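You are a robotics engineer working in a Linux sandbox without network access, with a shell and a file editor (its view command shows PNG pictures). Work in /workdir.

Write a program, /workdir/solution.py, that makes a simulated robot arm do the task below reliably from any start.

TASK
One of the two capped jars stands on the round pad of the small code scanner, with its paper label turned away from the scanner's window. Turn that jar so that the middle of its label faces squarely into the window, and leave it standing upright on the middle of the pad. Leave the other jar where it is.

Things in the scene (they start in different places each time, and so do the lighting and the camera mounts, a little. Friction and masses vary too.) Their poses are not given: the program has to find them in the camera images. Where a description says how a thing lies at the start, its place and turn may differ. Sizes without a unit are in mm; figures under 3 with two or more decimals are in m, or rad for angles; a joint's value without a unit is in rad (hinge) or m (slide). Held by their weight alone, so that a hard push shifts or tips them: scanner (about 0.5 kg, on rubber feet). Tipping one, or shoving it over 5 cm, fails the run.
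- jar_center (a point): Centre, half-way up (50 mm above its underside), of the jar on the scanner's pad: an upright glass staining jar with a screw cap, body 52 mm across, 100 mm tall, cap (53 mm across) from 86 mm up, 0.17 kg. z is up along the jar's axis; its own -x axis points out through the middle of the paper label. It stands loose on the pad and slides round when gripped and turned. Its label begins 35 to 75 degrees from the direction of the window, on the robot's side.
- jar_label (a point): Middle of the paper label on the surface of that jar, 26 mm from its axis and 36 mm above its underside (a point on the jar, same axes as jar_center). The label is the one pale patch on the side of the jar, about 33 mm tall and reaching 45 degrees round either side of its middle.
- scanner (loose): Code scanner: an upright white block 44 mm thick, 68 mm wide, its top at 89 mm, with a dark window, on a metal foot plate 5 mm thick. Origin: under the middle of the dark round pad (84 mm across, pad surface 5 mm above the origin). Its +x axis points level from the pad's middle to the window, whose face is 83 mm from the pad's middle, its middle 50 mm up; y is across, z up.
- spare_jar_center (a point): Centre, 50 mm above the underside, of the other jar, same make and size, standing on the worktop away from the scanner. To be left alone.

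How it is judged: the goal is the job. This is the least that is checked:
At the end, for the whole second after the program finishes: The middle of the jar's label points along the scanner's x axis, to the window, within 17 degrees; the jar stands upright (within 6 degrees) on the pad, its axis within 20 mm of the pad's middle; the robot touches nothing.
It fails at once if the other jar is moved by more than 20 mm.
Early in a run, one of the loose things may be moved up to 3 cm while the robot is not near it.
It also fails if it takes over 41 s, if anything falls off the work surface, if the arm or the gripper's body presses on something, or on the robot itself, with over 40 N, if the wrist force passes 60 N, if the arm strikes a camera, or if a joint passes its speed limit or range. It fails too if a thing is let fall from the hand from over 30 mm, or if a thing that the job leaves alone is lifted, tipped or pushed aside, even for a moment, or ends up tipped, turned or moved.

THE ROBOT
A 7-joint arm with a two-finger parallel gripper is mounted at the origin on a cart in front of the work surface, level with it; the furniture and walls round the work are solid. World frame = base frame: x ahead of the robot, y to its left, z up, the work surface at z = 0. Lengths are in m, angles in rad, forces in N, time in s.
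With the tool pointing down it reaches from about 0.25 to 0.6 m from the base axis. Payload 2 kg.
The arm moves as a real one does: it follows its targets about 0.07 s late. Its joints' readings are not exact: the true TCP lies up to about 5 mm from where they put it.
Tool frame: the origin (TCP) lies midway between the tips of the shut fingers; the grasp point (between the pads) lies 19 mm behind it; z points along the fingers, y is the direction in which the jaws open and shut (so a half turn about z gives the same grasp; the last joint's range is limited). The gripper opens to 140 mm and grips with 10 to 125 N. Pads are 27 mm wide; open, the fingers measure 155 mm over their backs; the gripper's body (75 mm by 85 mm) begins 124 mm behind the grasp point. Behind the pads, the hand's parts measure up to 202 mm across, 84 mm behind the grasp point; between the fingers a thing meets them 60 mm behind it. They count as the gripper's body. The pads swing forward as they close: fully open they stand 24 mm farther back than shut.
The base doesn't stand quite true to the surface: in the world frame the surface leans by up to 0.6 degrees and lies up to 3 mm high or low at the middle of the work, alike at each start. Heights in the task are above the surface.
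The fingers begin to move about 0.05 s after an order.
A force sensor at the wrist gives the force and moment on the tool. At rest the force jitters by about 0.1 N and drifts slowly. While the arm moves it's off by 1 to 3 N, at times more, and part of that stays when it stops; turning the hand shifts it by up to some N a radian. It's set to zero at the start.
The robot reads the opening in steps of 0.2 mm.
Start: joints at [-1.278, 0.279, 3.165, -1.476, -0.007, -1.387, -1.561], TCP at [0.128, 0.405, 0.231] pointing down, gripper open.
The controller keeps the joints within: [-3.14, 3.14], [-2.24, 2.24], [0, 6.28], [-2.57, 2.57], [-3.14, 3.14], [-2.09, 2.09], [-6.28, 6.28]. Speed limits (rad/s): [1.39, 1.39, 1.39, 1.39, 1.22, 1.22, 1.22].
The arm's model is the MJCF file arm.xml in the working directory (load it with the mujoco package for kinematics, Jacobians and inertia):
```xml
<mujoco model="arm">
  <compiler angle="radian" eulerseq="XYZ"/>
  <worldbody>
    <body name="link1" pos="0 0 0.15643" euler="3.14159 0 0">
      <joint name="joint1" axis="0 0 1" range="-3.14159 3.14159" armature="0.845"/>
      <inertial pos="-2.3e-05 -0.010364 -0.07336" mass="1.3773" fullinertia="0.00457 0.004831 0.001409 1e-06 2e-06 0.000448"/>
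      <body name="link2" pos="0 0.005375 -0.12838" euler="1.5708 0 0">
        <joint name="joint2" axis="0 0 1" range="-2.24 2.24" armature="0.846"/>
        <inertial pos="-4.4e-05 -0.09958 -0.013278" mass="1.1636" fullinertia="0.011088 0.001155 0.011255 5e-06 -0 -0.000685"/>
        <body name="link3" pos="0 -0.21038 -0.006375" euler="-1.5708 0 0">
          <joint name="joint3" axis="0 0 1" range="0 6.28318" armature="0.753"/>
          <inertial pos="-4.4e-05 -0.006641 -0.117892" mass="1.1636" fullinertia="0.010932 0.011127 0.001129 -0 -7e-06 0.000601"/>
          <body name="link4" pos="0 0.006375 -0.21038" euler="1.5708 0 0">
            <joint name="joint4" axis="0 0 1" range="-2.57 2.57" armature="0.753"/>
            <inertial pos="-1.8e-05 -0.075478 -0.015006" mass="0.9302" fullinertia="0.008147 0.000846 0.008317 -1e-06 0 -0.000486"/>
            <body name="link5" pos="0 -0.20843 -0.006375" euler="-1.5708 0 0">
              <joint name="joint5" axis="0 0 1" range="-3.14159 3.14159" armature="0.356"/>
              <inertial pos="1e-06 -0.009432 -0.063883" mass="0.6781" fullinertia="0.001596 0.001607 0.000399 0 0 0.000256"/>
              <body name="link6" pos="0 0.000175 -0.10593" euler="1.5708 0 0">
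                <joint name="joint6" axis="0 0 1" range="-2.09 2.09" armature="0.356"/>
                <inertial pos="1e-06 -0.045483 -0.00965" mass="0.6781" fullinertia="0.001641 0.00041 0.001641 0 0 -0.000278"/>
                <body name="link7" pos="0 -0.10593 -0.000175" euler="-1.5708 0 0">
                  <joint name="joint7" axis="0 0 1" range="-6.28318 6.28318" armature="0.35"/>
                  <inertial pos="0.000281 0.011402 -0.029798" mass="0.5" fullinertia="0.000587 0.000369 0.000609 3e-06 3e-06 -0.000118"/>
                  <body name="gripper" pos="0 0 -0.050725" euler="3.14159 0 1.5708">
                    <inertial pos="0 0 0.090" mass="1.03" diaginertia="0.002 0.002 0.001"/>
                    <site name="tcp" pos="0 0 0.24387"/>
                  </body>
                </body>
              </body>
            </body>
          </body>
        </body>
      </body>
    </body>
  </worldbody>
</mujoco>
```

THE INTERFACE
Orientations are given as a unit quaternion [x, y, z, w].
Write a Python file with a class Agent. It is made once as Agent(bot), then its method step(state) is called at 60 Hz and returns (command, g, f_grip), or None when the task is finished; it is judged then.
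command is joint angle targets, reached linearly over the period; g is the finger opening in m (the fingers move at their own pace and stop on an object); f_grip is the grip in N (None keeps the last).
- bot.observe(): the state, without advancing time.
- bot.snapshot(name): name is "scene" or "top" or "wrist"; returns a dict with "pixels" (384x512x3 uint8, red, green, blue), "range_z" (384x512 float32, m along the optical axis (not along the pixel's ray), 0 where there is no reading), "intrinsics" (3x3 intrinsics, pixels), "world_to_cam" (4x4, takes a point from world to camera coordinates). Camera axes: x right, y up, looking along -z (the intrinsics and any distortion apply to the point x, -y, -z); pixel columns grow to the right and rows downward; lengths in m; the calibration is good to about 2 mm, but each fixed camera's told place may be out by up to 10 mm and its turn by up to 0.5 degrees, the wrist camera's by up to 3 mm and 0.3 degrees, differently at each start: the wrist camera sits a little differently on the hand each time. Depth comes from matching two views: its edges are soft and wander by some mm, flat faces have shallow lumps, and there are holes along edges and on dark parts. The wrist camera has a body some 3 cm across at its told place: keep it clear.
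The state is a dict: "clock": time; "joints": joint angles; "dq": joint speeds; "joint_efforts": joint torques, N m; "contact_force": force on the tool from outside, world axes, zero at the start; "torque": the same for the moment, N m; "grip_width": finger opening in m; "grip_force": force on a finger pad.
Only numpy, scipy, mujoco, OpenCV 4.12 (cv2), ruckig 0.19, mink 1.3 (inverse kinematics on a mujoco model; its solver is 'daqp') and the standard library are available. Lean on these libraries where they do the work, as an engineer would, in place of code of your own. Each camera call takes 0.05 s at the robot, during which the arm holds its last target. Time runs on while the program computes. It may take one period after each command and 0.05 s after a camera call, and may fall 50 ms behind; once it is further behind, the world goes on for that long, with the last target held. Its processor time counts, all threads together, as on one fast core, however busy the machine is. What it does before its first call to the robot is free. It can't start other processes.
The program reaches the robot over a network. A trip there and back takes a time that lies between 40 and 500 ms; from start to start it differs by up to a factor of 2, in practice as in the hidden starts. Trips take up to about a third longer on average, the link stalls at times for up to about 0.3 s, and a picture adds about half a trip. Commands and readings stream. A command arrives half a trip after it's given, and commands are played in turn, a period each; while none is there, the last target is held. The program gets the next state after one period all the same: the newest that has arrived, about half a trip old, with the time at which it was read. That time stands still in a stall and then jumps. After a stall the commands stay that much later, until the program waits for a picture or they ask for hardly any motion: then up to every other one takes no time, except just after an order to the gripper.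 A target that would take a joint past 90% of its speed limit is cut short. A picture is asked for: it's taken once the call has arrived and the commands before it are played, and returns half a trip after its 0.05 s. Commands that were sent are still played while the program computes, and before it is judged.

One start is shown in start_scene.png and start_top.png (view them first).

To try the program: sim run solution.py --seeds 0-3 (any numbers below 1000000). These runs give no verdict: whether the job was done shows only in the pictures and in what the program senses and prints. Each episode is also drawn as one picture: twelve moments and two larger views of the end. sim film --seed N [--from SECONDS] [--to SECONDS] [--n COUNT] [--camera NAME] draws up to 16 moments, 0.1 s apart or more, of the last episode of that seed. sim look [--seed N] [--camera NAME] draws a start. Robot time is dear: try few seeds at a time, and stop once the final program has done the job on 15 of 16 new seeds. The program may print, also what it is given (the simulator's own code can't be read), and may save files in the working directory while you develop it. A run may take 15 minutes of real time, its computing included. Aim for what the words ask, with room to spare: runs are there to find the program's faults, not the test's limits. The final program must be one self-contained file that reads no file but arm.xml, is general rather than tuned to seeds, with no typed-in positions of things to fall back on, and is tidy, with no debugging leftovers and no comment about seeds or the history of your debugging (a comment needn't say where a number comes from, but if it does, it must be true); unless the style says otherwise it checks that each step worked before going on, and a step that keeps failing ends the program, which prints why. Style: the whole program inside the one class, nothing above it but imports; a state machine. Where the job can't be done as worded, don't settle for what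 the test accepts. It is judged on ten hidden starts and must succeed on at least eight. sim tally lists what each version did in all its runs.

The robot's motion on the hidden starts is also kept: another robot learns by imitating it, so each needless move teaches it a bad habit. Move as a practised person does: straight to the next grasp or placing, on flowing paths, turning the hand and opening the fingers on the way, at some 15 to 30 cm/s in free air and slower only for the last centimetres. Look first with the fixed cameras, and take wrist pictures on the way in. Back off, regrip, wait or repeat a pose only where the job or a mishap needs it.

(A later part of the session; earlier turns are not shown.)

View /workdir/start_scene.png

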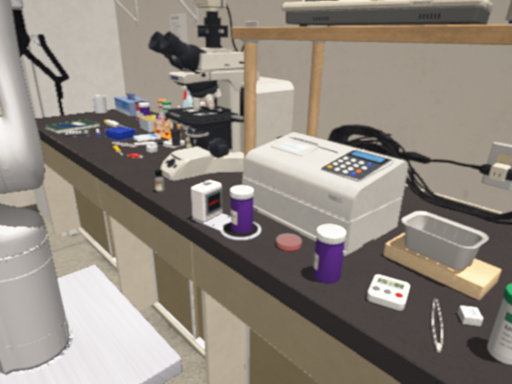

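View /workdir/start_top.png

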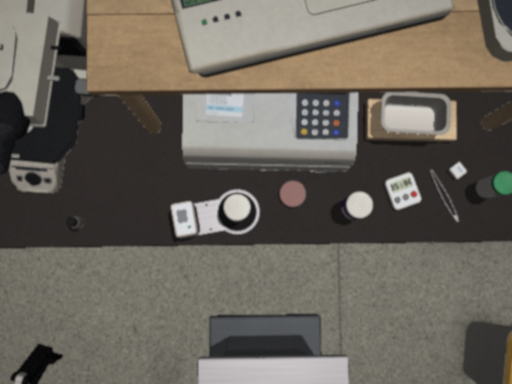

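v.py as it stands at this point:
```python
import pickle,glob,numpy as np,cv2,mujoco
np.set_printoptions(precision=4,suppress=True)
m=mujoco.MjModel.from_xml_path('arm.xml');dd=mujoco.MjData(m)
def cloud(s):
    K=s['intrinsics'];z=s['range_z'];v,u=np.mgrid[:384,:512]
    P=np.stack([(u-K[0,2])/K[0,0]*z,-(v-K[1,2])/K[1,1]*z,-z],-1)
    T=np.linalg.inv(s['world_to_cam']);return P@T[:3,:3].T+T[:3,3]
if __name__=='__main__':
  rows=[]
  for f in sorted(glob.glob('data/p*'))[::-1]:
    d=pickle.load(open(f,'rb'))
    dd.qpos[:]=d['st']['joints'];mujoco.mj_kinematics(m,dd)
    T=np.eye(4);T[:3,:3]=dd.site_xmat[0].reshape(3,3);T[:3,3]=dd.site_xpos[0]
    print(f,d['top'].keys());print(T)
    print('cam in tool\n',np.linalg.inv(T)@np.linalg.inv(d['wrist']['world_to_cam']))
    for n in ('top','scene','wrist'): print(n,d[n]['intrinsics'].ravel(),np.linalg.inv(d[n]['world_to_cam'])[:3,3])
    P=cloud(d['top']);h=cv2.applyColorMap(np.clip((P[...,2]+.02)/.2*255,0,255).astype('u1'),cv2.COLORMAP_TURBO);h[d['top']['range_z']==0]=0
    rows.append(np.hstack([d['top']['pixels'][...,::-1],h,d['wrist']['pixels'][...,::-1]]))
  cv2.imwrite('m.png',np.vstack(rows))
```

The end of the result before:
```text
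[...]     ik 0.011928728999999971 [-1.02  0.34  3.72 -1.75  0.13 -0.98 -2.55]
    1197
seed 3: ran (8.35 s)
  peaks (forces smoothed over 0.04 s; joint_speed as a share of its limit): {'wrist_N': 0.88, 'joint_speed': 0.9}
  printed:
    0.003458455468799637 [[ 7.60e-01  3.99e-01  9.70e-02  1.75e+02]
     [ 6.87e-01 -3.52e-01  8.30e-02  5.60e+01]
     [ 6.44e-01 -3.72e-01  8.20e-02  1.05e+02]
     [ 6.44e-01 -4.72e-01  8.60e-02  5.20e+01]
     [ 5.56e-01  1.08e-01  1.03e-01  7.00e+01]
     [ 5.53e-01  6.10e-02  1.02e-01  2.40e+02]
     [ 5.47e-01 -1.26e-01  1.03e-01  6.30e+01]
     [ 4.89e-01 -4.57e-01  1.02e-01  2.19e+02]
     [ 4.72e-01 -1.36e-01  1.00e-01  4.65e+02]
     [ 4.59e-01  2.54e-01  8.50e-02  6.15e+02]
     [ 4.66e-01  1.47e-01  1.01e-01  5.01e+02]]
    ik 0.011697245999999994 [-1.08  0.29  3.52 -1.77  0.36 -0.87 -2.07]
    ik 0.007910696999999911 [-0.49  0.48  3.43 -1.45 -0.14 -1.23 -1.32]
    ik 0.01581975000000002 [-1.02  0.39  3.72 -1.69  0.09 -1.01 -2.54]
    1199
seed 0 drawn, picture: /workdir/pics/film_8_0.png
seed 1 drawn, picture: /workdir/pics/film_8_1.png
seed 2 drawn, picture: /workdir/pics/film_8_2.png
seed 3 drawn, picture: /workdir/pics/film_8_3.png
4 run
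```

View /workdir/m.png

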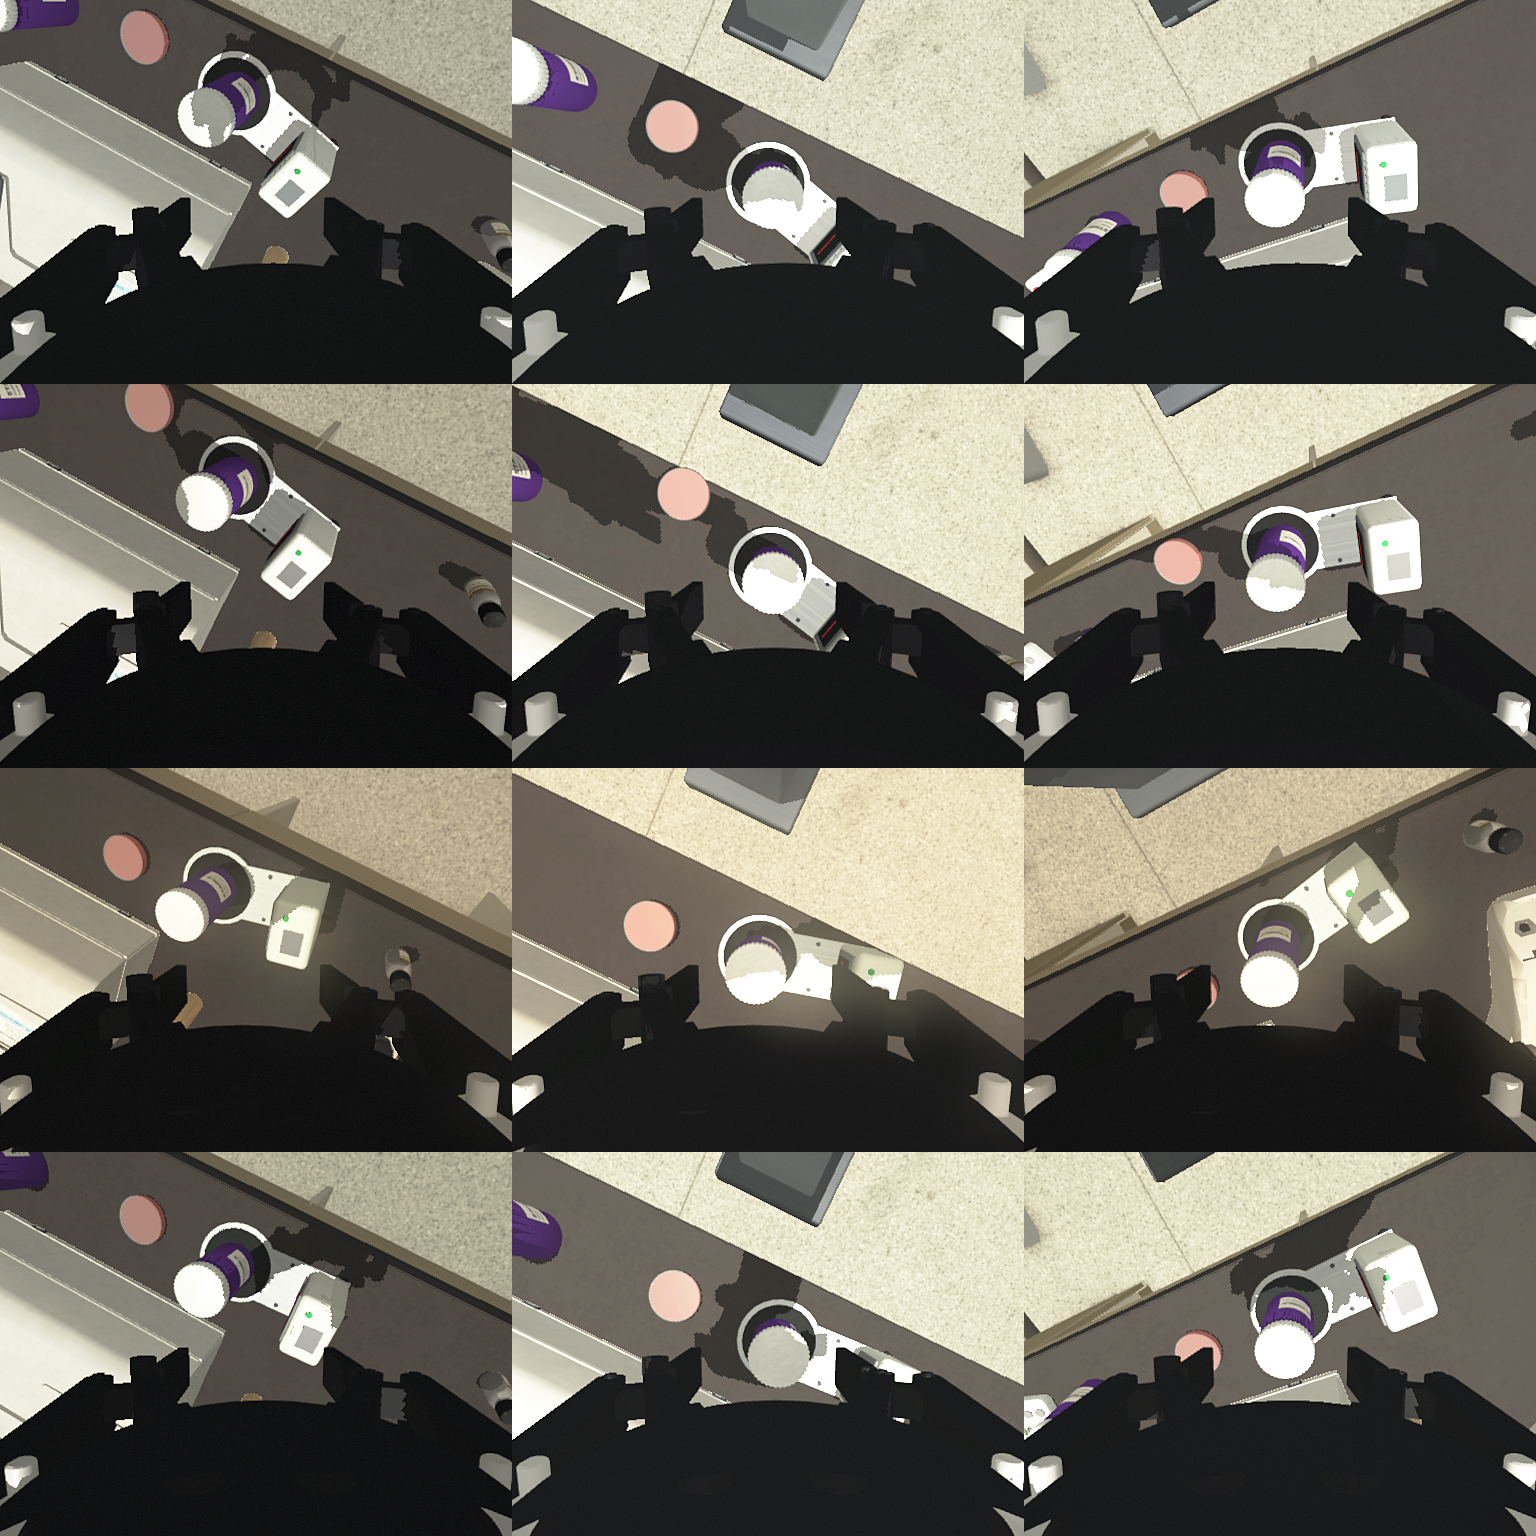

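```bash
cd /workdir; cat > v3.py <<'E'
from v import *
def proj(s,P):
    T=s['world_to_cam'];K=s['intrinsics'];c=P@T[:3,:3].T+T[:3,3]
    return (K[0,2]+K[0,0]*c[...,0]/-c[...,2]).astype('f4'),(K[1,2]+K[1,1]*c[...,1]/c[...,2]).astype('f4')
rows=[]
for f in sorted(glob.glob('data/w*')):
    d=pickle.load(open(f,'rb'));j,b=d['jb'];r=[]
    for k in ('a','c'):
        s=d[k];P=cloud(s);ok=s['range_z']>0
        z0=np.median(P[ok&(abs(P[...,2])<.02)][:,2]);print(f,k,z0)
        a,c=np.mgrid[.09:-.09:360j,.16:-.08:480j]
        im=cv2.remap(s['pixels'],*proj(s,np.stack([j[0]+a,j[1]+c,0*a+z0+.005],-1)),cv2.INTER_LINEAR)[...,::-1]
        h=cv2.applyColorMap(np.clip((P[...,2]-z0+.01)/.13*255,0,255).astype('u1'),cv2.COLORMAP_TURBO);h[~ok]=0
        r+=[im,cv2.resize(h[40:280,130:420],(435,360),interpolation=0)]
    rows.append(np.hstack(r))
cv2.imwrite('m.png',np.vstack(rows))
E
python v3.py
```

View /workdir/m.png

View /workdir/pics/film_8_0.png

```text
data/w1196.pkl a -0.00285655363193113
data/w1196.pkl c -0.0033394374006217586
data/w1197.pkl a -0.004127808942910927
data/w1197.pkl c -0.0035336605140140753
data/w1198.pkl a -0.004065909135260004
data/w1198.pkl c -0.004595519799749481
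data/w1199.pkl a -0.0025045454459181327
data/w1199.pkl c -0.0027888549614074887
```

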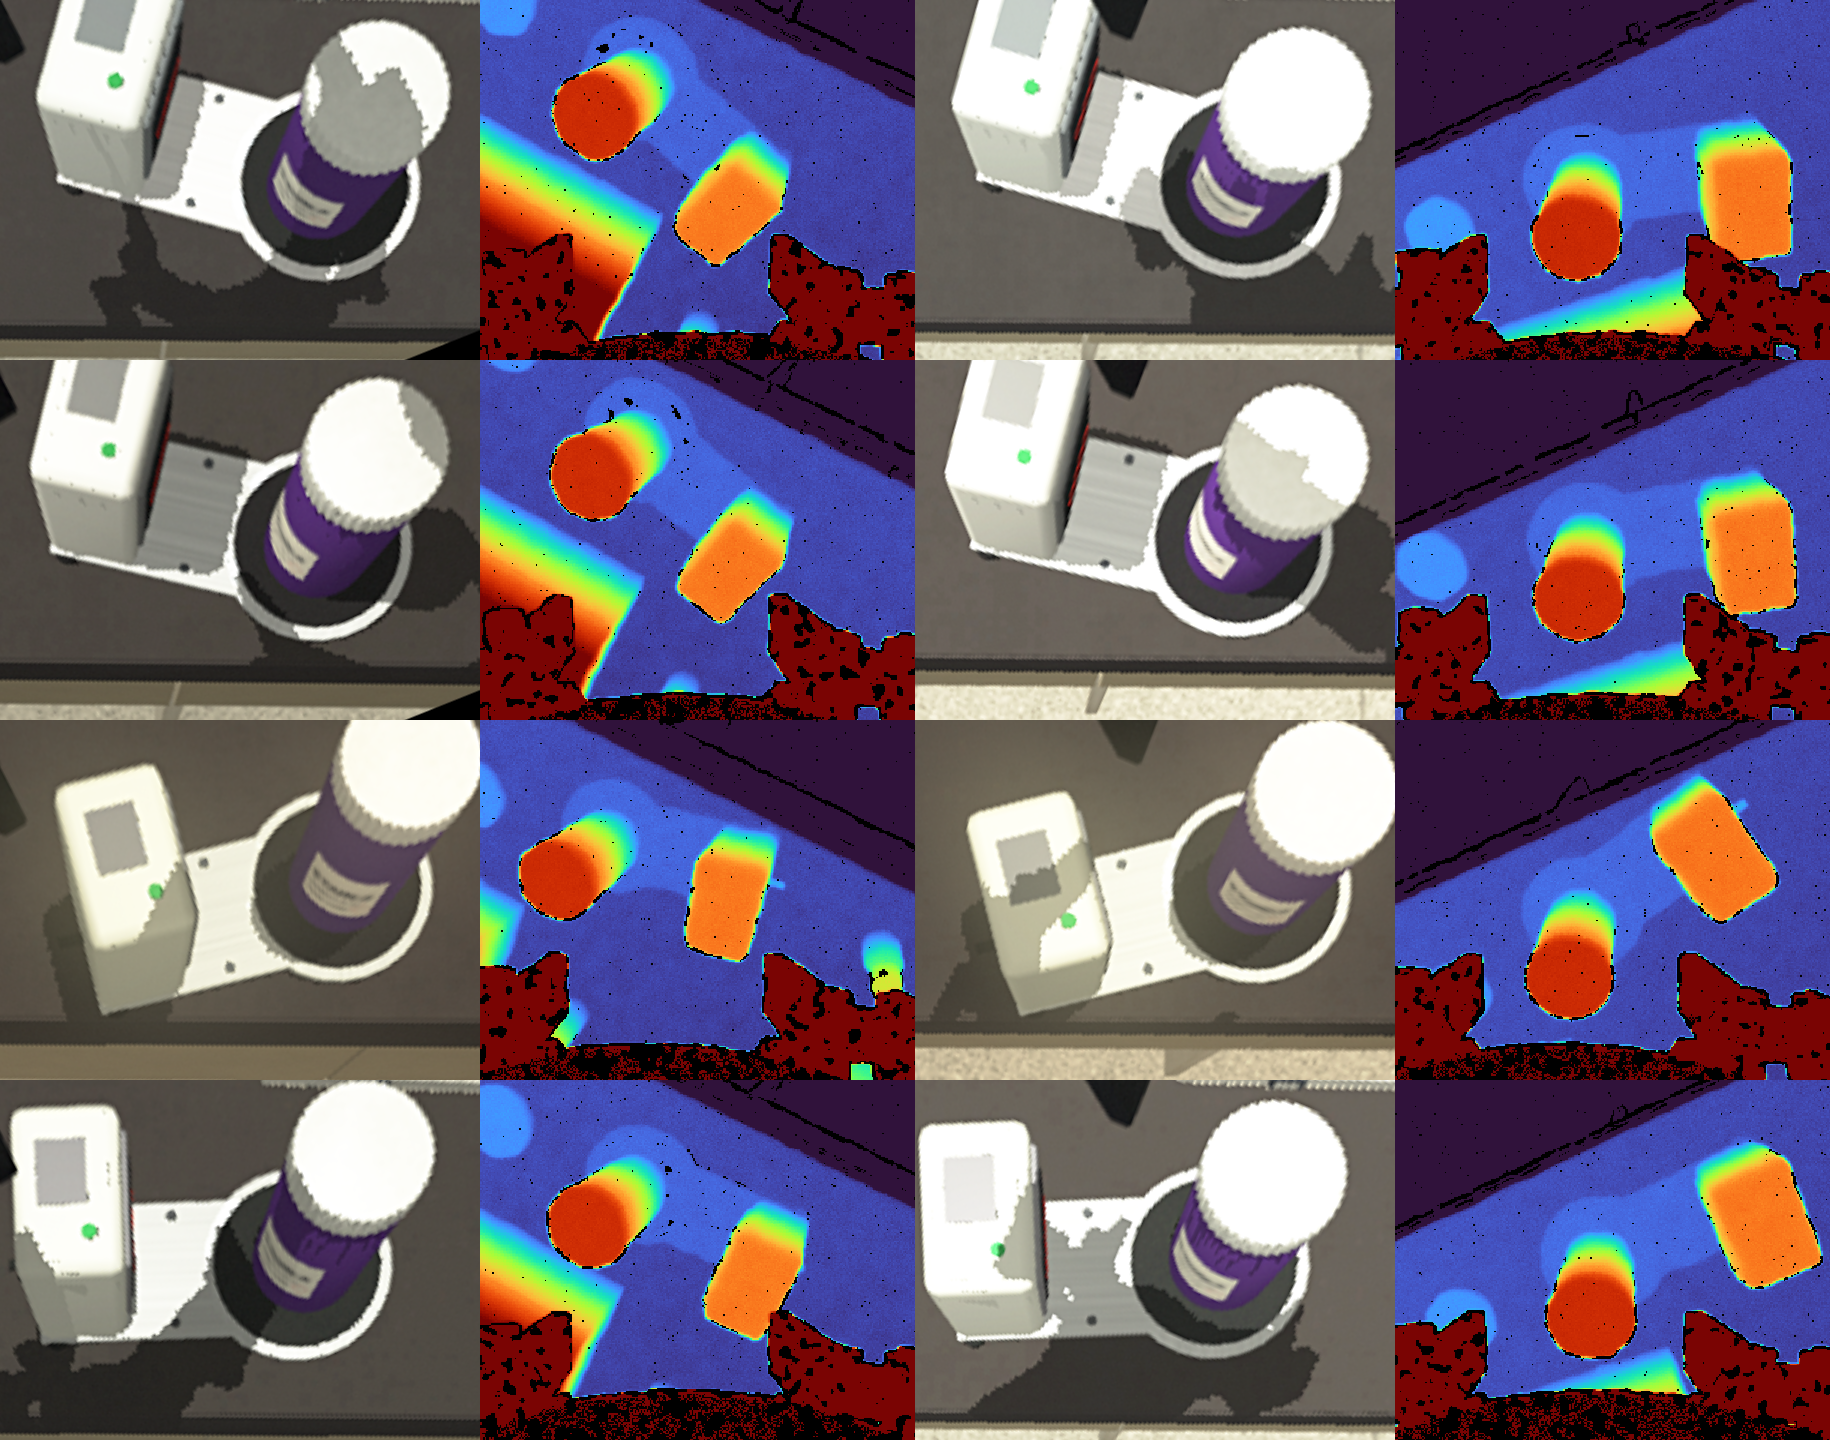

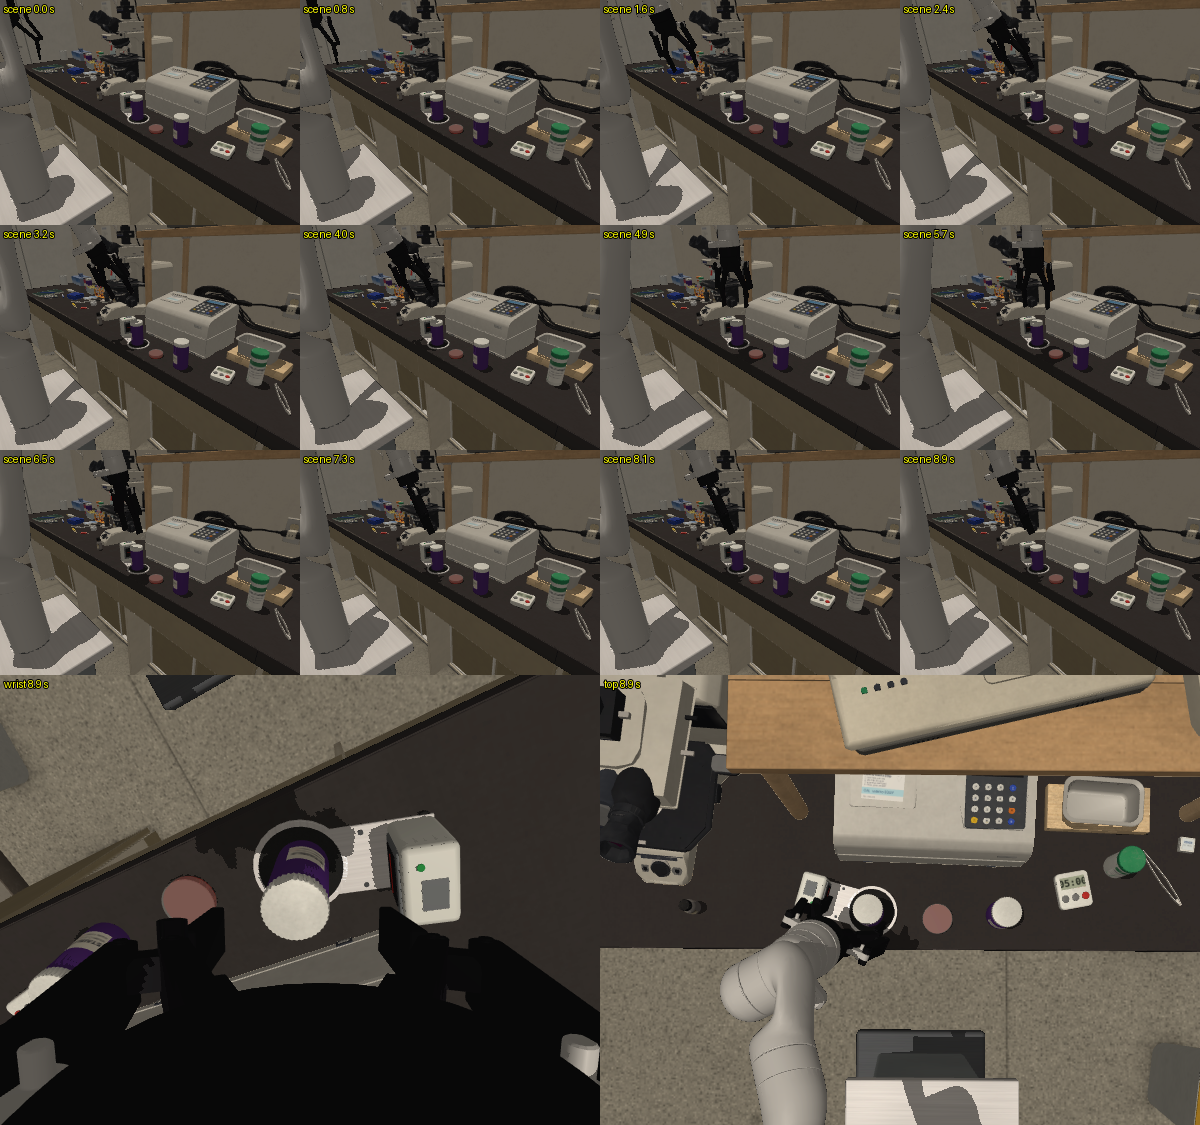

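```bash
cd /workdir; cat > solution.py <<'E'
import cv2
import mink
import mujoco
import numpy as np
import ruckig
from scipy.interpolate import BPoly, CubicSpline
from scipy.spatial.transform import Rotation, Slerp


class Agent:
    """Turns the jar on the scanner's pad until its label faces the window.

    A state machine: SURVEY -> APPROACH -> INSPECT -> DESCEND -> GRIP -> TURN ->
    RELEASE -> WITHDRAW -> VERIFY -> DONE. Each state is a method that yields one
    command a period and returns the name of the next state. A mishap leads through
    BACK_OFF to another try; repeated mishaps lead to FAILED.
    """

    # The things, in m and rad. Heights are above the worktop.
    PAD_RADIUS, PAD_TOP = 0.042, 0.005
    JAR_RADIUS, CAP_WIDTH, CAP_TOP = 0.026, 0.053, 0.105
    LABEL_HEIGHT, LABEL_HALF_ANGLE = 0.041, np.radians(45)
    BLOCK_SIZE, BLOCK_TOP, BLOCK_DISTANCE = (0.044, 0.068), 0.089, 0.105

    # The arm and the hand.
    PERIOD = 1 / 60
    JOINT_SPEED = 0.8 * np.array([1.39, 1.39, 1.39, 1.39, 1.22, 1.22, 1.22])
    OPENING, GRIP_FORCE = 0.088, 25.0
    GRASP_DEPTH = 0.030  # TCP below the top of the cap
    LIFT = 0.003  # keeps the turning jar from dragging the scanner
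    FORCE_LIMIT = 12.0
    # From this yaw the jaws stay roughly along the bench throughout the turn,
    # which keeps the wide part of the hand away from what stands behind the jar.
    GRASP_YAW = np.radians(25)

    ANGLE_TOLERANCE, PLACE_TOLERANCE = np.radians(7), 0.008
    MAX_TRIES, LAST_TRY_AT = 3, 28.0

    def __init__(self, bot):
        self.bot = bot
        self.model = mujoco.MjModel.from_xml_path("arm.xml")
        self.arm = mink.Configuration(self.model)
        self.tcp_task = mink.FrameTask("tcp", "site", position_cost=1.0, orientation_cost=0.3)
        self.posture_task = mink.PostureTask(self.model, cost=1e-3)
        self.limits = [mink.ConfigurationLimit(self.model)]
        self.states = {
            "SURVEY": self.survey, "APPROACH": self.approach, "INSPECT": self.inspect,
            "DESCEND": self.descend, "GRIP": self.grip, "TURN": self.turn,
            "RELEASE": self.release, "WITHDRAW": self.withdraw, "VERIFY": self.verify,
            "BACK_OFF": self.back_off,
        }
        self.state, self.running = "SURVEY", None
        self.reading = None  # newest state of the robot
        self.target = None  # last joint target sent
        self.opening = None  # last finger opening ordered
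        self.scene = None  # newest estimate of the jar and the scanner
        self.yaw = self.GRASP_YAW  # heading of the tool's x axis
        self.mishaps = 0

    def step(self, state):
        self.reading = state
        if self.target is None:
            self.target, self.opening = np.array(state["joints"]), state["grip_width"]
        while self.state not in ("DONE", "FAILED"):
            if self.running is None:
                self.running = self.states[self.state]()
            try:
                return next(self.running)
            except StopIteration as end:
                self.state, self.running = end.value, None
        return None

    # ------------------------------------------------------------------ states

    def survey(self):
        """Find the jar and the scanner roughly, from above."""
        self.scene = self.find_things(self.take_picture("top"))
        if self.scene is None:
            yield self.command()
            return self.retry("SURVEY", "the top camera shows no jar beside the scanner")
        return "APPROACH"

    def approach(self):
        """Come in on the label's side, the hand slanted so that its camera sees the label."""
        position, rotation = self.viewpoint(side=np.radians(75))
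        self.yaw, self.opening = self.GRASP_YAW, self.OPENING
        yield from self.move([position], rotation, speed=0.30)
        return "INSPECT"

    def inspect(self):
        """Measure jar, pad, window and label from close by."""
        problem = self.measure()
        if problem:
            yield self.command()
            return self.retry("SURVEY" if self.scene is None else "APPROACH", problem)
        return "DESCEND"

    def descend(self):
        """Swing in over the jar, straightening the hand, and come down round the cap."""
        grasp = np.append(self.scene["jar"], self.scene["cap_top"] - self.GRASP_DEPTH)
        level = [*grasp[:2], self.pose()[0][2]]
        above = grasp + [0, 0, 0.06]
        free = yield from self.move([level, above, above, grasp], self.upright(self.yaw),
                                    speed=0.20, turned_by=0.7, guarded=True)
        return "GRIP" if free else self.retry("BACK_OFF", "the hand met something on the way down")

    def grip(self):
        """Close on the cap, and check that it is the cap that stops the fingers."""
        self.opening = self.CAP_WIDTH - 0.015
        held = yield from self.wait_until(self.holding, timeout=2.0)
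        return "TURN" if held else self.retry("BACK_OFF", "the fingers did not close on the cap")

    def turn(self):
        """Ease the jar off the pad, turn it and set it down on the middle, in one movement."""
        start = self.pose()[0]
        end = np.append(self.scene["pad"], start[2])
        lift = np.array([0, 0, self.LIFT])
        self.yaw += self.label_error()
        free = yield from self.move([start + 2 * lift, (start + end) / 2, end + 2 * lift, end],
                                    self.upright(self.yaw), speed=0.05, guarded=True)
        if not free:
            return self.retry("BACK_OFF", "the jar or the hand caught on something in the turn")
        if not self.holding():
            return self.retry("BACK_OFF", "the jar slipped in the turn")
        return "RELEASE"

    def release(self):
        """Open the fingers once the arm has caught up with its target."""
        for _ in range(6):
            yield self.command()
        self.opening = self.OPENING
        opened = yield from self.wait_until(
            lambda: self.reading["grip_width"] > self.CAP_WIDTH + 0.008, timeout=2.0)
        return "WITHDRAW" if opened else self.retry("RELEASE", "the fingers did not open")

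    def withdraw(self):
        """Rise off the jar and lean back to where the turned label can be seen."""
        position, rotation = self.viewpoint(side=np.radians(50))
        above = self.pose()[0] + [0, 0, 0.06]
        yield from self.move([above, above, position], rotation, speed=0.20, turned_from=0.3)
        return "VERIFY"

    def verify(self):
        """Check the result, and go in again only if it is off."""
        problem = self.measure()
        if problem:
            yield self.command()
            return self.retry("VERIFY", problem)
        angle = self.label_error()
        offset = np.linalg.norm(self.scene["jar"] - self.scene["pad"])
        result = (f"label {np.degrees(angle):+.1f} degrees from the window, "
                  f"jar {1000 * offset:.1f} mm from the middle of the pad")
        if abs(angle) > self.ANGLE_TOLERANCE or offset > self.PLACE_TOLERANCE:
            return self.retry("DESCEND", result)
        print("Done:", result)
        return "DONE"

    def back_off(self):
        """After a mishap at the jar: let go and rise clear of it."""
        self.opening = self.OPENING
        yield from self.wait_until(
            lambda: self.reading["grip_width"] > self.OPENING - 0.01, timeout=1.5)
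        position, rotation = self.pose()
        position[2] = max(position[2], self.scene["cap_top"]) + 0.04
        yield from self.move([position], rotation, speed=0.15)
        return "APPROACH"

    def retry(self, next_state, why):
        """Count a mishap, and name the state that deals with it."""
        self.mishaps += 1
        print(f"{self.state}: {why}")
        if self.mishaps >= self.MAX_TRIES or self.reading["clock"] > self.LAST_TRY_AT:
            print("Giving up:", why)
            return "FAILED"
        return next_state

    # ------------------------------------------------------------------ motion

    def command(self):
        return self.target, self.opening, self.GRIP_FORCE

    def holding(self):
        return (abs(self.reading["grip_width"] - self.CAP_WIDTH) < 0.005
                and self.reading["grip_force"] > 0.5 * self.GRIP_FORCE)

    def wait_until(self, condition, timeout):
        for _ in range(round(timeout / self.PERIOD)):
            yield self.command()
            if condition():
                return True
        return False

    def pose(self):
        """Position and rotation of the TCP at the last target."""
        self.arm.update(self.target)
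        tcp = self.arm.get_transform_frame_to_world("tcp", "site")
        return np.array(tcp.translation()), Rotation.from_matrix(tcp.rotation().as_matrix())

    @staticmethod
    def upright(yaw):
        return Rotation.from_euler("xz", [np.pi, yaw])

    def viewpoint(self, side):
        """A slanted TCP pose with the jar and the scanner in view past the fingers.

        The hand leans back towards the direction `side` round the jar from the window.
        """
        scene = self.scene
        lean = self.direction(scene["window"] + side + np.pi / 2)
        rotation = Rotation.from_rotvec(np.radians(24) * np.append(lean, 0)) * self.upright(self.yaw)
        aim = np.append(scene["jar"] + 0.04 * self.direction(scene["window"]), scene["floor"] + 0.05)
        return aim - rotation.apply([-0.04, 0, 0.125]), rotation

    def solve_ik(self, position, rotation):
        """Joint angles for a TCP pose close to the last one solved."""
        self.tcp_task.set_target(mink.SE3.from_rotation_and_translation(
            mink.SO3.from_matrix(rotation.as_matrix()), position))
        for _ in range(3):
            self.posture_task.set_target(self.arm.q)
            change = mink.solve_ik(self.arm, [self.tcp_task, self.posture_task], 1.0, "daqp",
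                                   limits=self.limits)
            self.arm.integrate_inplace(change, 1.0)
        return self.arm.q.copy()

    def move(self, points, rotation, speed, turned_from=0.0, turned_by=1.0, guarded=False):
        """Follow the Bezier curve from here through the control `points`, from rest to rest.

        The hand turns to `rotation` between the shares `turned_from` and `turned_by` of
        the way. A guarded move stops at an unexpected force, and then returns False.
        """
        start, start_rotation = self.pose()
        knots = np.linspace(0, 1, 17)
        curve = BPoly(np.array([start, *points])[:, None], [0, 1])
        turned = np.clip((knots - turned_from) / (turned_by - turned_from), 0, 1)
        if turned_by - turned_from < 1:
            turned = np.sin(turned * np.pi / 2) if turned_from == 0 else 1 - np.cos(turned * np.pi / 2)
        rotations = Slerp([0, 1], Rotation.concatenate([start_rotation, rotation]))(turned)
        joints = np.array([self.target] + [self.solve_ik(curve(knots[i]), rotations[i])
                                           for i in range(1, len(knots))])

        # Time each stretch by its slowest part, the TCP or a joint; ruckig eases the ends.
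        stretch = np.maximum(np.linalg.norm(np.diff(curve(knots), axis=0), axis=1) / speed,
                             (np.abs(np.diff(joints, axis=0)) / self.JOINT_SPEED).max(axis=1))
        times = np.append(0, np.cumsum(stretch + 1e-4))
        path = CubicSpline(times, joints)
        request, timing = ruckig.InputParameter(1), ruckig.Trajectory(1)
        request.target_position = [times[-1]]
        request.max_velocity, request.max_acceleration, request.max_jerk = [1.0], [3.0], [15.0]
        ruckig.Ruckig(1).calculate(request, timing)

        resting_force = np.array(self.reading["contact_force"])
        for t in np.arange(self.PERIOD, timing.duration + self.PERIOD, self.PERIOD):
            if guarded and np.linalg.norm(self.reading["contact_force"] - resting_force) > self.FORCE_LIMIT:
                return False
            self.target = path(timing.at_time(min(t, timing.duration))[0][0])
            yield self.command()
        return True

    # -------------------------------------------------------------- perception

    @staticmethod
    def direction(angle):
        return np.stack([np.cos(angle), np.sin(angle)], axis=-1)

    def label_error(self):
        """The turn about z that brings the label to the window."""
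        return (self.scene["window"] - self.scene["label"] + np.pi) % (2 * np.pi) - np.pi

    def take_picture(self, camera):
        """A snapshot, with the camera's place and each pixel's world point (NaN if none)."""
        picture = dict(self.bot.snapshot(camera))
        k, to_world = picture["intrinsics"], np.linalg.inv(picture["world_to_cam"])
        depth = np.where(picture["range_z"] > 0, picture["range_z"], np.nan)
        rows, columns = np.indices(depth.shape)
        local = np.dstack([(columns - k[0, 2]) / k[0, 0] * depth,
                           (k[1, 2] - rows) / k[1, 1] * depth, -depth])
        picture["eye"] = to_world[:3, 3]
        picture["points"] = (cv2.transform(local, to_world[:3])).astype(np.float32)
        return picture

    @staticmethod
    def sample(picture, layer, points):
        """Values of one of a picture's layers where a grid of world points appears in it."""
        k, to_camera = picture["intrinsics"], picture["world_to_cam"]
        x, y, z = np.moveaxis(points @ to_camera[:3, :3].T + to_camera[:3, 3], -1, 0)
        return cv2.remap(picture[layer].astype(np.float32), np.float32(k[0, 2] - k[0, 0] * x / z),
                         np.float32(k[1, 2] + k[1, 1] * y / z), cv2.INTER_LINEAR,
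                         borderValue=(np.nan,) * 3)

    def measure(self):
        """Update the scene from a wrist picture. Returns what went wrong, if anything."""
        picture = self.take_picture("wrist")
        scene = self.find_things(picture)
        if scene is None:
            return "the wrist camera shows no upright jar beside the scanner"
        self.scene = scene
        scene["pad"] = self.find_pad(picture, scene)
        if scene["pad"] is None:
            return "the rim of the pad cannot be made out"
        to_block = scene["block"] - scene["pad"]
        scene["window"] = np.arctan2(to_block[1], to_block[0])
        scene["label"] = self.find_label(picture, scene)
        return "the label cannot be made out" if scene["label"] is None else None

    def find_things(self, picture):
        """The cap and the scanner's block: two flat tops of known size, height and spacing."""
        points = picture["points"]
        z = points[..., 2]
        near_floor = z[np.abs(z) < 0.02]
        if near_floor.size < 1000:
            return None
        floor = float(np.median(near_floor))
        raised = np.uint8((z > floor + 0.075) & (z < floor + 0.125))
        raised = cv2.morphologyEx(cv2.medianBlur(raised, 3), cv2.MORPH_OPEN, np.ones((5, 5)))
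        count, regions, boxes, _ = cv2.connectedComponentsWithStats(raised)

        caps, blocks = [], []
        for i in range(1, count):
            left, top, width, height, area = boxes[i]
            if area < 200:
                continue
            box = np.s_[top:top + height, left:left + width]
            patch = points[box][(regions[box] == i) & np.isfinite(z[box])]
            level = float(np.median(patch[patch[:, 2] >= np.percentile(patch[:, 2], 20), 2]))
            rays = patch[np.abs(patch[:, 2] - level) < 0.006] - picture["eye"]
            if len(rays) < 100:
                continue
            face = np.float32(picture["eye"][:2] + rays[:, :2] * (level - picture["eye"][2]) / rays[:, 2:])
            centre, size, _ = cv2.minAreaRect(face)
            size = np.sort(size)
            if np.abs(size - self.CAP_WIDTH).max() < 0.014 and abs(level - floor - self.CAP_TOP) < 0.008:
                outline = cv2.moments(cv2.convexHull(1000 * face))
                caps.append((np.array([outline["m10"], outline["m01"]]) / outline["m00"] / 1000, level))
            if np.abs(size - self.BLOCK_SIZE).max() < 0.014 and abs(level - floor - self.BLOCK_TOP) < 0.008:
                blocks.append(np.array(centre))

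        pairs = [(abs(np.linalg.norm(block - cap) - self.BLOCK_DISTANCE), cap, level, block)
                 for cap, level in caps for block in blocks]
        misfit, jar, cap_top, block = min(pairs, key=lambda pair: pair[0], default=(np.inf, 0, 0, 0))
        if misfit > 0.04:
            return None
        to_block = block - jar
        return {"floor": floor, "jar": jar, "cap_top": cap_top, "block": block,
                "window": np.arctan2(to_block[1], to_block[0])}

    def find_pad(self, picture, scene):
        """Middle of the pad: the circle along which dark turns to bright going outwards."""
        cell, reach = 0.0005, 0.035
        rim, half = round(self.PAD_RADIUS / cell), round((self.PAD_RADIUS + reach) / cell)
        offsets = np.moveaxis(np.mgrid[-half:half + 1, -half:half + 1], 0, -1) * cell
        height = scene["cap_top"] - self.CAP_TOP + self.PAD_TOP
        grid = np.dstack([scene["jar"] + offsets, np.full(offsets.shape[:2], height)])
        brightness = np.log(self.sample(picture, "pixels", grid)[..., 1] + 20)
        hidden = self.sample(picture, "points", grid)[..., 2] > height + 0.01
        brightness[hidden] = np.nan

        outward = np.mgrid[-rim:rim + 1, -rim:rim + 1].astype(np.float32)
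        radius = np.hypot(*outward)
        ring = np.abs(radius - rim) < 1
        kernels = np.float32(outward * ring / rim / ring.sum())
        score = sum(cv2.matchTemplate(np.nan_to_num(slope), kernel, cv2.TM_CCORR)
                    for slope, kernel in zip(np.gradient(brightness), kernels))
        best = np.unravel_index(np.argmax(score), score.shape)
        pad = scene["jar"] + (np.array(best) + rim - half) * cell
        self.dbg = score.max()
        misfit = abs(np.linalg.norm(scene["block"] - pad) - self.BLOCK_DISTANCE)
        return pad if score.max() > 0.03 and misfit < 0.008 else None

    def find_label(self, picture, scene):
        """Heading of the label's middle, from its side edges on the unrolled wall of the jar."""
        to_eye = picture["eye"][:2] - scene["jar"]
        degrees = np.arange(-62, 63)
        headings = np.arctan2(to_eye[1], to_eye[0]) + np.radians(degrees)
        middle = scene["cap_top"] - self.CAP_TOP + self.LABEL_HEIGHT
        wall = np.empty((21, len(headings), 3))
        wall[..., :2] = scene["jar"] + self.JAR_RADIUS * self.direction(headings)
        wall[..., 2] = middle + np.linspace(-0.01, 0.01, 21)[:, None]
        _, green, blue = self.sample(picture, "pixels", wall).mean(axis=0).T
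        self.dbg2 = green, blue

        # Paper reflects green as well as blue, the stain hardly does, in light or in shadow.
        paleness = (green + 1) / (blue + 1)
        low, high = np.percentile(paleness, [5, 95])
        if not high - low > 0.15:
            return None
        pale = np.concatenate([[0], paleness > (low + high) / 2, [0]])
        first, stop = max(np.flatnonzero(np.diff(pale)).reshape(-1, 2), key=lambda run: run[1] - run[0])
        if not 20 < stop - first < 110:
            return None
        # Each edge in view gives the middle; one that faces the camera counts for more.
        edges = [(i, sign) for i, sign in ((first, 1), (stop - 1, -1)) if 0 < i < len(headings) - 1]
        self.dbg3 = [(degrees[i], s) for i, s in edges]
        return np.average([headings[i] + sign * self.LABEL_HALF_ANGLE for i, sign in edges],
                          weights=[np.cos(np.radians(degrees[i])) ** 2 for i, _ in edges])
E
cat > off.py <<'E'
import pickle,glob,numpy as np,time,sys,cv2
from solution import Agent
np.set_printoptions(precision=1,suppress=True)
class B:
    def snapshot(s,n): return s.s
b=B();A=Agent(b)
import matplotlib
E
sed -i '$d' off.py; cat >> off.py <<'E'
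ims=[]
for f in sorted(glob.glob('data/w*')):
    d=pickle.load(open(f,'rb'));row=[]
    for k in ('top','a','a2','b','c'):
        b.s=d[k];t=time.process_time()
        if k=='top': s=A.find_things(A.take_picture('top'));pr=None
        else: A.scene=None;A.dbg=0;A.dbg3=None;pr=A.measure();s=A.scene
        t=time.process_time()-t
        if s is None: print(k,pr);continue
        print(k,f'{t:.3f}',pr,'fl %.1f cap %.1f'%(s['floor']*1e3,s['cap_top']*1e3),s['jar']*1e3,s['block']*1e3,'win %.1f'%np.degrees(s['window']),end=' ')
        if s.get('pad') is not None:
            print('pad',s['pad']*1e3,'%.3f'%A.dbg,'d %.1f'%(1e3*np.linalg.norm(s['pad']-s['block'])),'lab',s['label'] and round(np.degrees(s['label']),1),[int(e[0]) for e in A.dbg3 or []],end='')
            if k in 'ac':
                g,bl=A.dbg2;im=np.full((220,500,3),255,'u1')
                for y,c in((g*.8,(0,160,0)),(bl*.8,(255,0,0)),(g/bl*150,(0,0,0))): cv2.polylines(im,[np.c_[np.arange(125)*4,219-y].astype('i4')],0,c)
                row.append(im)
        print()
    print();ims.append(np.hstack(row))
cv2.imwrite('m.png',np.vstack(ims))
E
python off.py
```

View /workdir/m.png

```text
top 0.037 None fl 1.6 cap 103.8 [462.  119.5] [491.2 214.7] win 73.0 
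a 0.039 None fl -2.9 cap 102.5 [456.  122.9] [486.2 221.7] win 76.7 pad [461.5 116.9] 0.226 d 107.7 lab 138.7 [-47, 33]
a2 0.040 None fl -2.9 cap 102.4 [455.8 123. ] [485.7 221.8] win 76.9 pad [461.3 117. ] 0.229 d 107.5 lab 138.7 [-47, 33]
b the wrist camera shows no upright jar beside the scanner
c 0.038 None fl -3.3 cap 102.9 [457.7 121. ] [487.4 218.4] win 76.3 pad [462.2 115. ] 0.207 d 106.4 lab 140.6 [-43, 38]

top 0.014 None fl 2.8 cap 107.5 [451.2 130.9] [477.7 235.1] win 75.7 
a 0.037 None fl -4.1 cap 101.0 [445.9 135.6] [470.  237.2] win 79.2 pad [449.9 132.1] 0.227 d 107.0 lab 111.6 [10]
a2 0.037 None fl -4.1 cap 101.0 [445.9 135.5] [470.4 237.1] win 78.9 pad [449.9 132. ] 0.223 d 107.1 lab 110.5 [9]
b the wrist camera shows no upright jar beside the scanner
c 0.035 None fl -3.5 cap 101.8 [448.1 133.1] [472.3 234.4] win 79.1 pad [452.1 129.1] 0.226 d 107.2 lab 111.1 [12]

top 0.014 None fl -6.1 cap 97.0 [448.7 242.7] [421.2 345.1] win 105.0 
a 0.039 None fl -4.1 cap 101.0 [454.9 233.8] [427.3 337.9] win 106.0 pad [457.4 232.8] 0.170 d 109.3 lab 156.4 [-34, 46]
a2 0.036 None fl -4.1 cap 101.1 [455.2 233.8] [427.5 338. ] win 105.9 pad [457.2 233.3] 0.171 d 108.9 lab 156.9 [-34, 47]
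b the wrist camera shows no upright jar beside the scanner
c 0.040 None fl -4.6 cap 101.1 [455.2 232.8] [426.9 336.5] win 105.6 pad [456.2 231.3] 0.171 d 109.1 lab 160.7 [-24, 55]

top 0.013 None fl 3.9 cap 105.1 [465.8 147.4] [460.  255.3] win 93.1 
a 0.038 None fl -2.5 cap 102.3 [462.3 157.7] [456.6 266.3] win 94.3 pad [464.8 158.7] 0.223 d 107.9 lab 133.5 [-54, 24]
a2 0.040 None fl -2.5 cap 102.4 [462.3 157.8] [456.1 265.8] win 94.6 pad [464.8 158.3] 0.221 d 107.8 lab 133.5 [-54, 24]
b the wrist camera shows no upright jar beside the scanner
c 0.041 None fl -2.8 cap 102.8 [464. 157.] [458.1 265.7] win 93.9 pad [465.5 157.5] 0.183 d 108.5 lab 135.3 [-49, 29]
```

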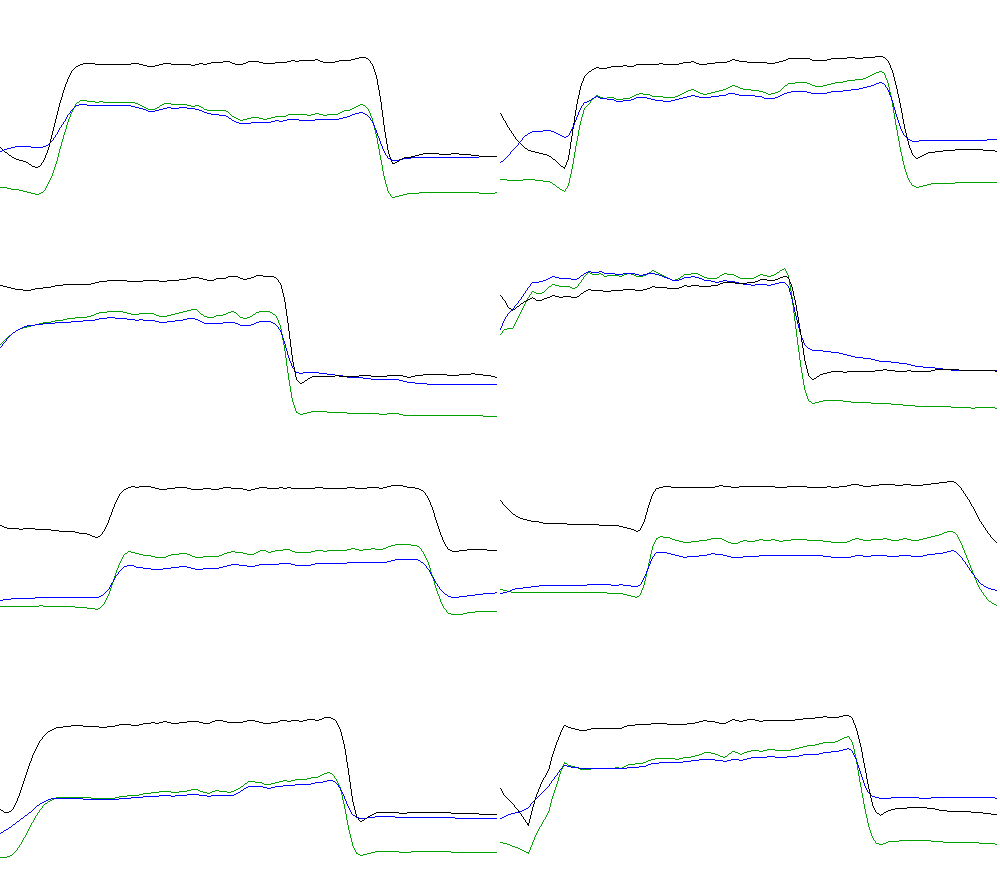

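```bash
cd /workdir; cat > un.py <<'E'
import pickle,glob,numpy as np,cv2
from solution import Agent
class B:
    def snapshot(s,n): return s.s
b=B();A=Agent(b);ims=[]
for f in sorted(glob.glob('data/w*')):
    d=pickle.load(open(f,'rb'));row=[]
    for k in 'ac':
        b.s=d[k];A.measure();s=A.scene;p=A.take_picture('w');e=p['eye'][:2]-s['jar']
        z,a=np.mgrid[.1:0:250j,-90:90:720j];a=np.radians(a)+np.arctan2(e[1],e[0])
        W=np.dstack([s['jar']+.026*A.direction(a),z+s['cap_top']-.1])
        row.append(np.nan_to_num(A.sample(p,'pixels',W)).astype('u1')[...,::-1])
        P=p['points'];zz=P[...,2]-s['cap_top']+.1;r=np.linalg.norm(P[...,:2]-s['jar'],axis=-1)
        Q=P[(zz>.02)&(zz<.07)&(r<.032)];q=Q[:,:2]-s['jar'];an=np.degrees((np.arctan2(q[:,1],q[:,0])-np.arctan2(e[1],e[0])+np.pi)%(2*np.pi)-np.pi)
        print([round(1e3*np.median(np.hypot(*q[abs(an-t)<10].T)),1) for t in range(-60,61,20)])
    ims.append(np.hstack(row))
cv2.imwrite('m.png',np.vstack(ims))
E
python un.py
```

View /workdir/m.png

```text
[np.float64(24.8), np.float64(24.2), np.float64(23.7), np.float64(23.2), np.float64(23.7), np.float64(24.0), np.float64(24.9)]
[np.float64(24.4), np.float64(24.0), np.float64(23.7), np.float64(23.9), np.float64(24.4), np.float64(24.7), np.float64(24.4)]
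[np.float64(24.2), np.float64(24.2), np.float64(23.9), np.float64(23.6), np.float64(23.8), np.float64(24.6), np.float64(25.0)]
[np.float64(25.1), np.float64(24.5), np.float64(24.1), np.float64(23.5), np.float64(23.8), np.float64(24.5), np.float64(25.5)]
[np.float64(24.3), np.float64(23.3), np.float64(23.0), np.float64(23.4), np.float64(23.2), np.float64(23.8), np.float64(25.0)]
[np.float64(24.4), np.float64(24.4), np.float64(23.9), np.float64(23.7), np.float64(24.1), np.float64(24.7), np.float64(25.2)]
[np.float64(24.0), np.float64(23.2), np.float64(23.1), np.float64(23.5), np.float64(23.5), np.float64(23.7), np.float64(24.5)]
[np.float64(24.1), np.float64(23.9), np.float64(24.4), np.float64(23.8), np.float64(23.8), np.float64(24.2), np.float64(24.6)]
```

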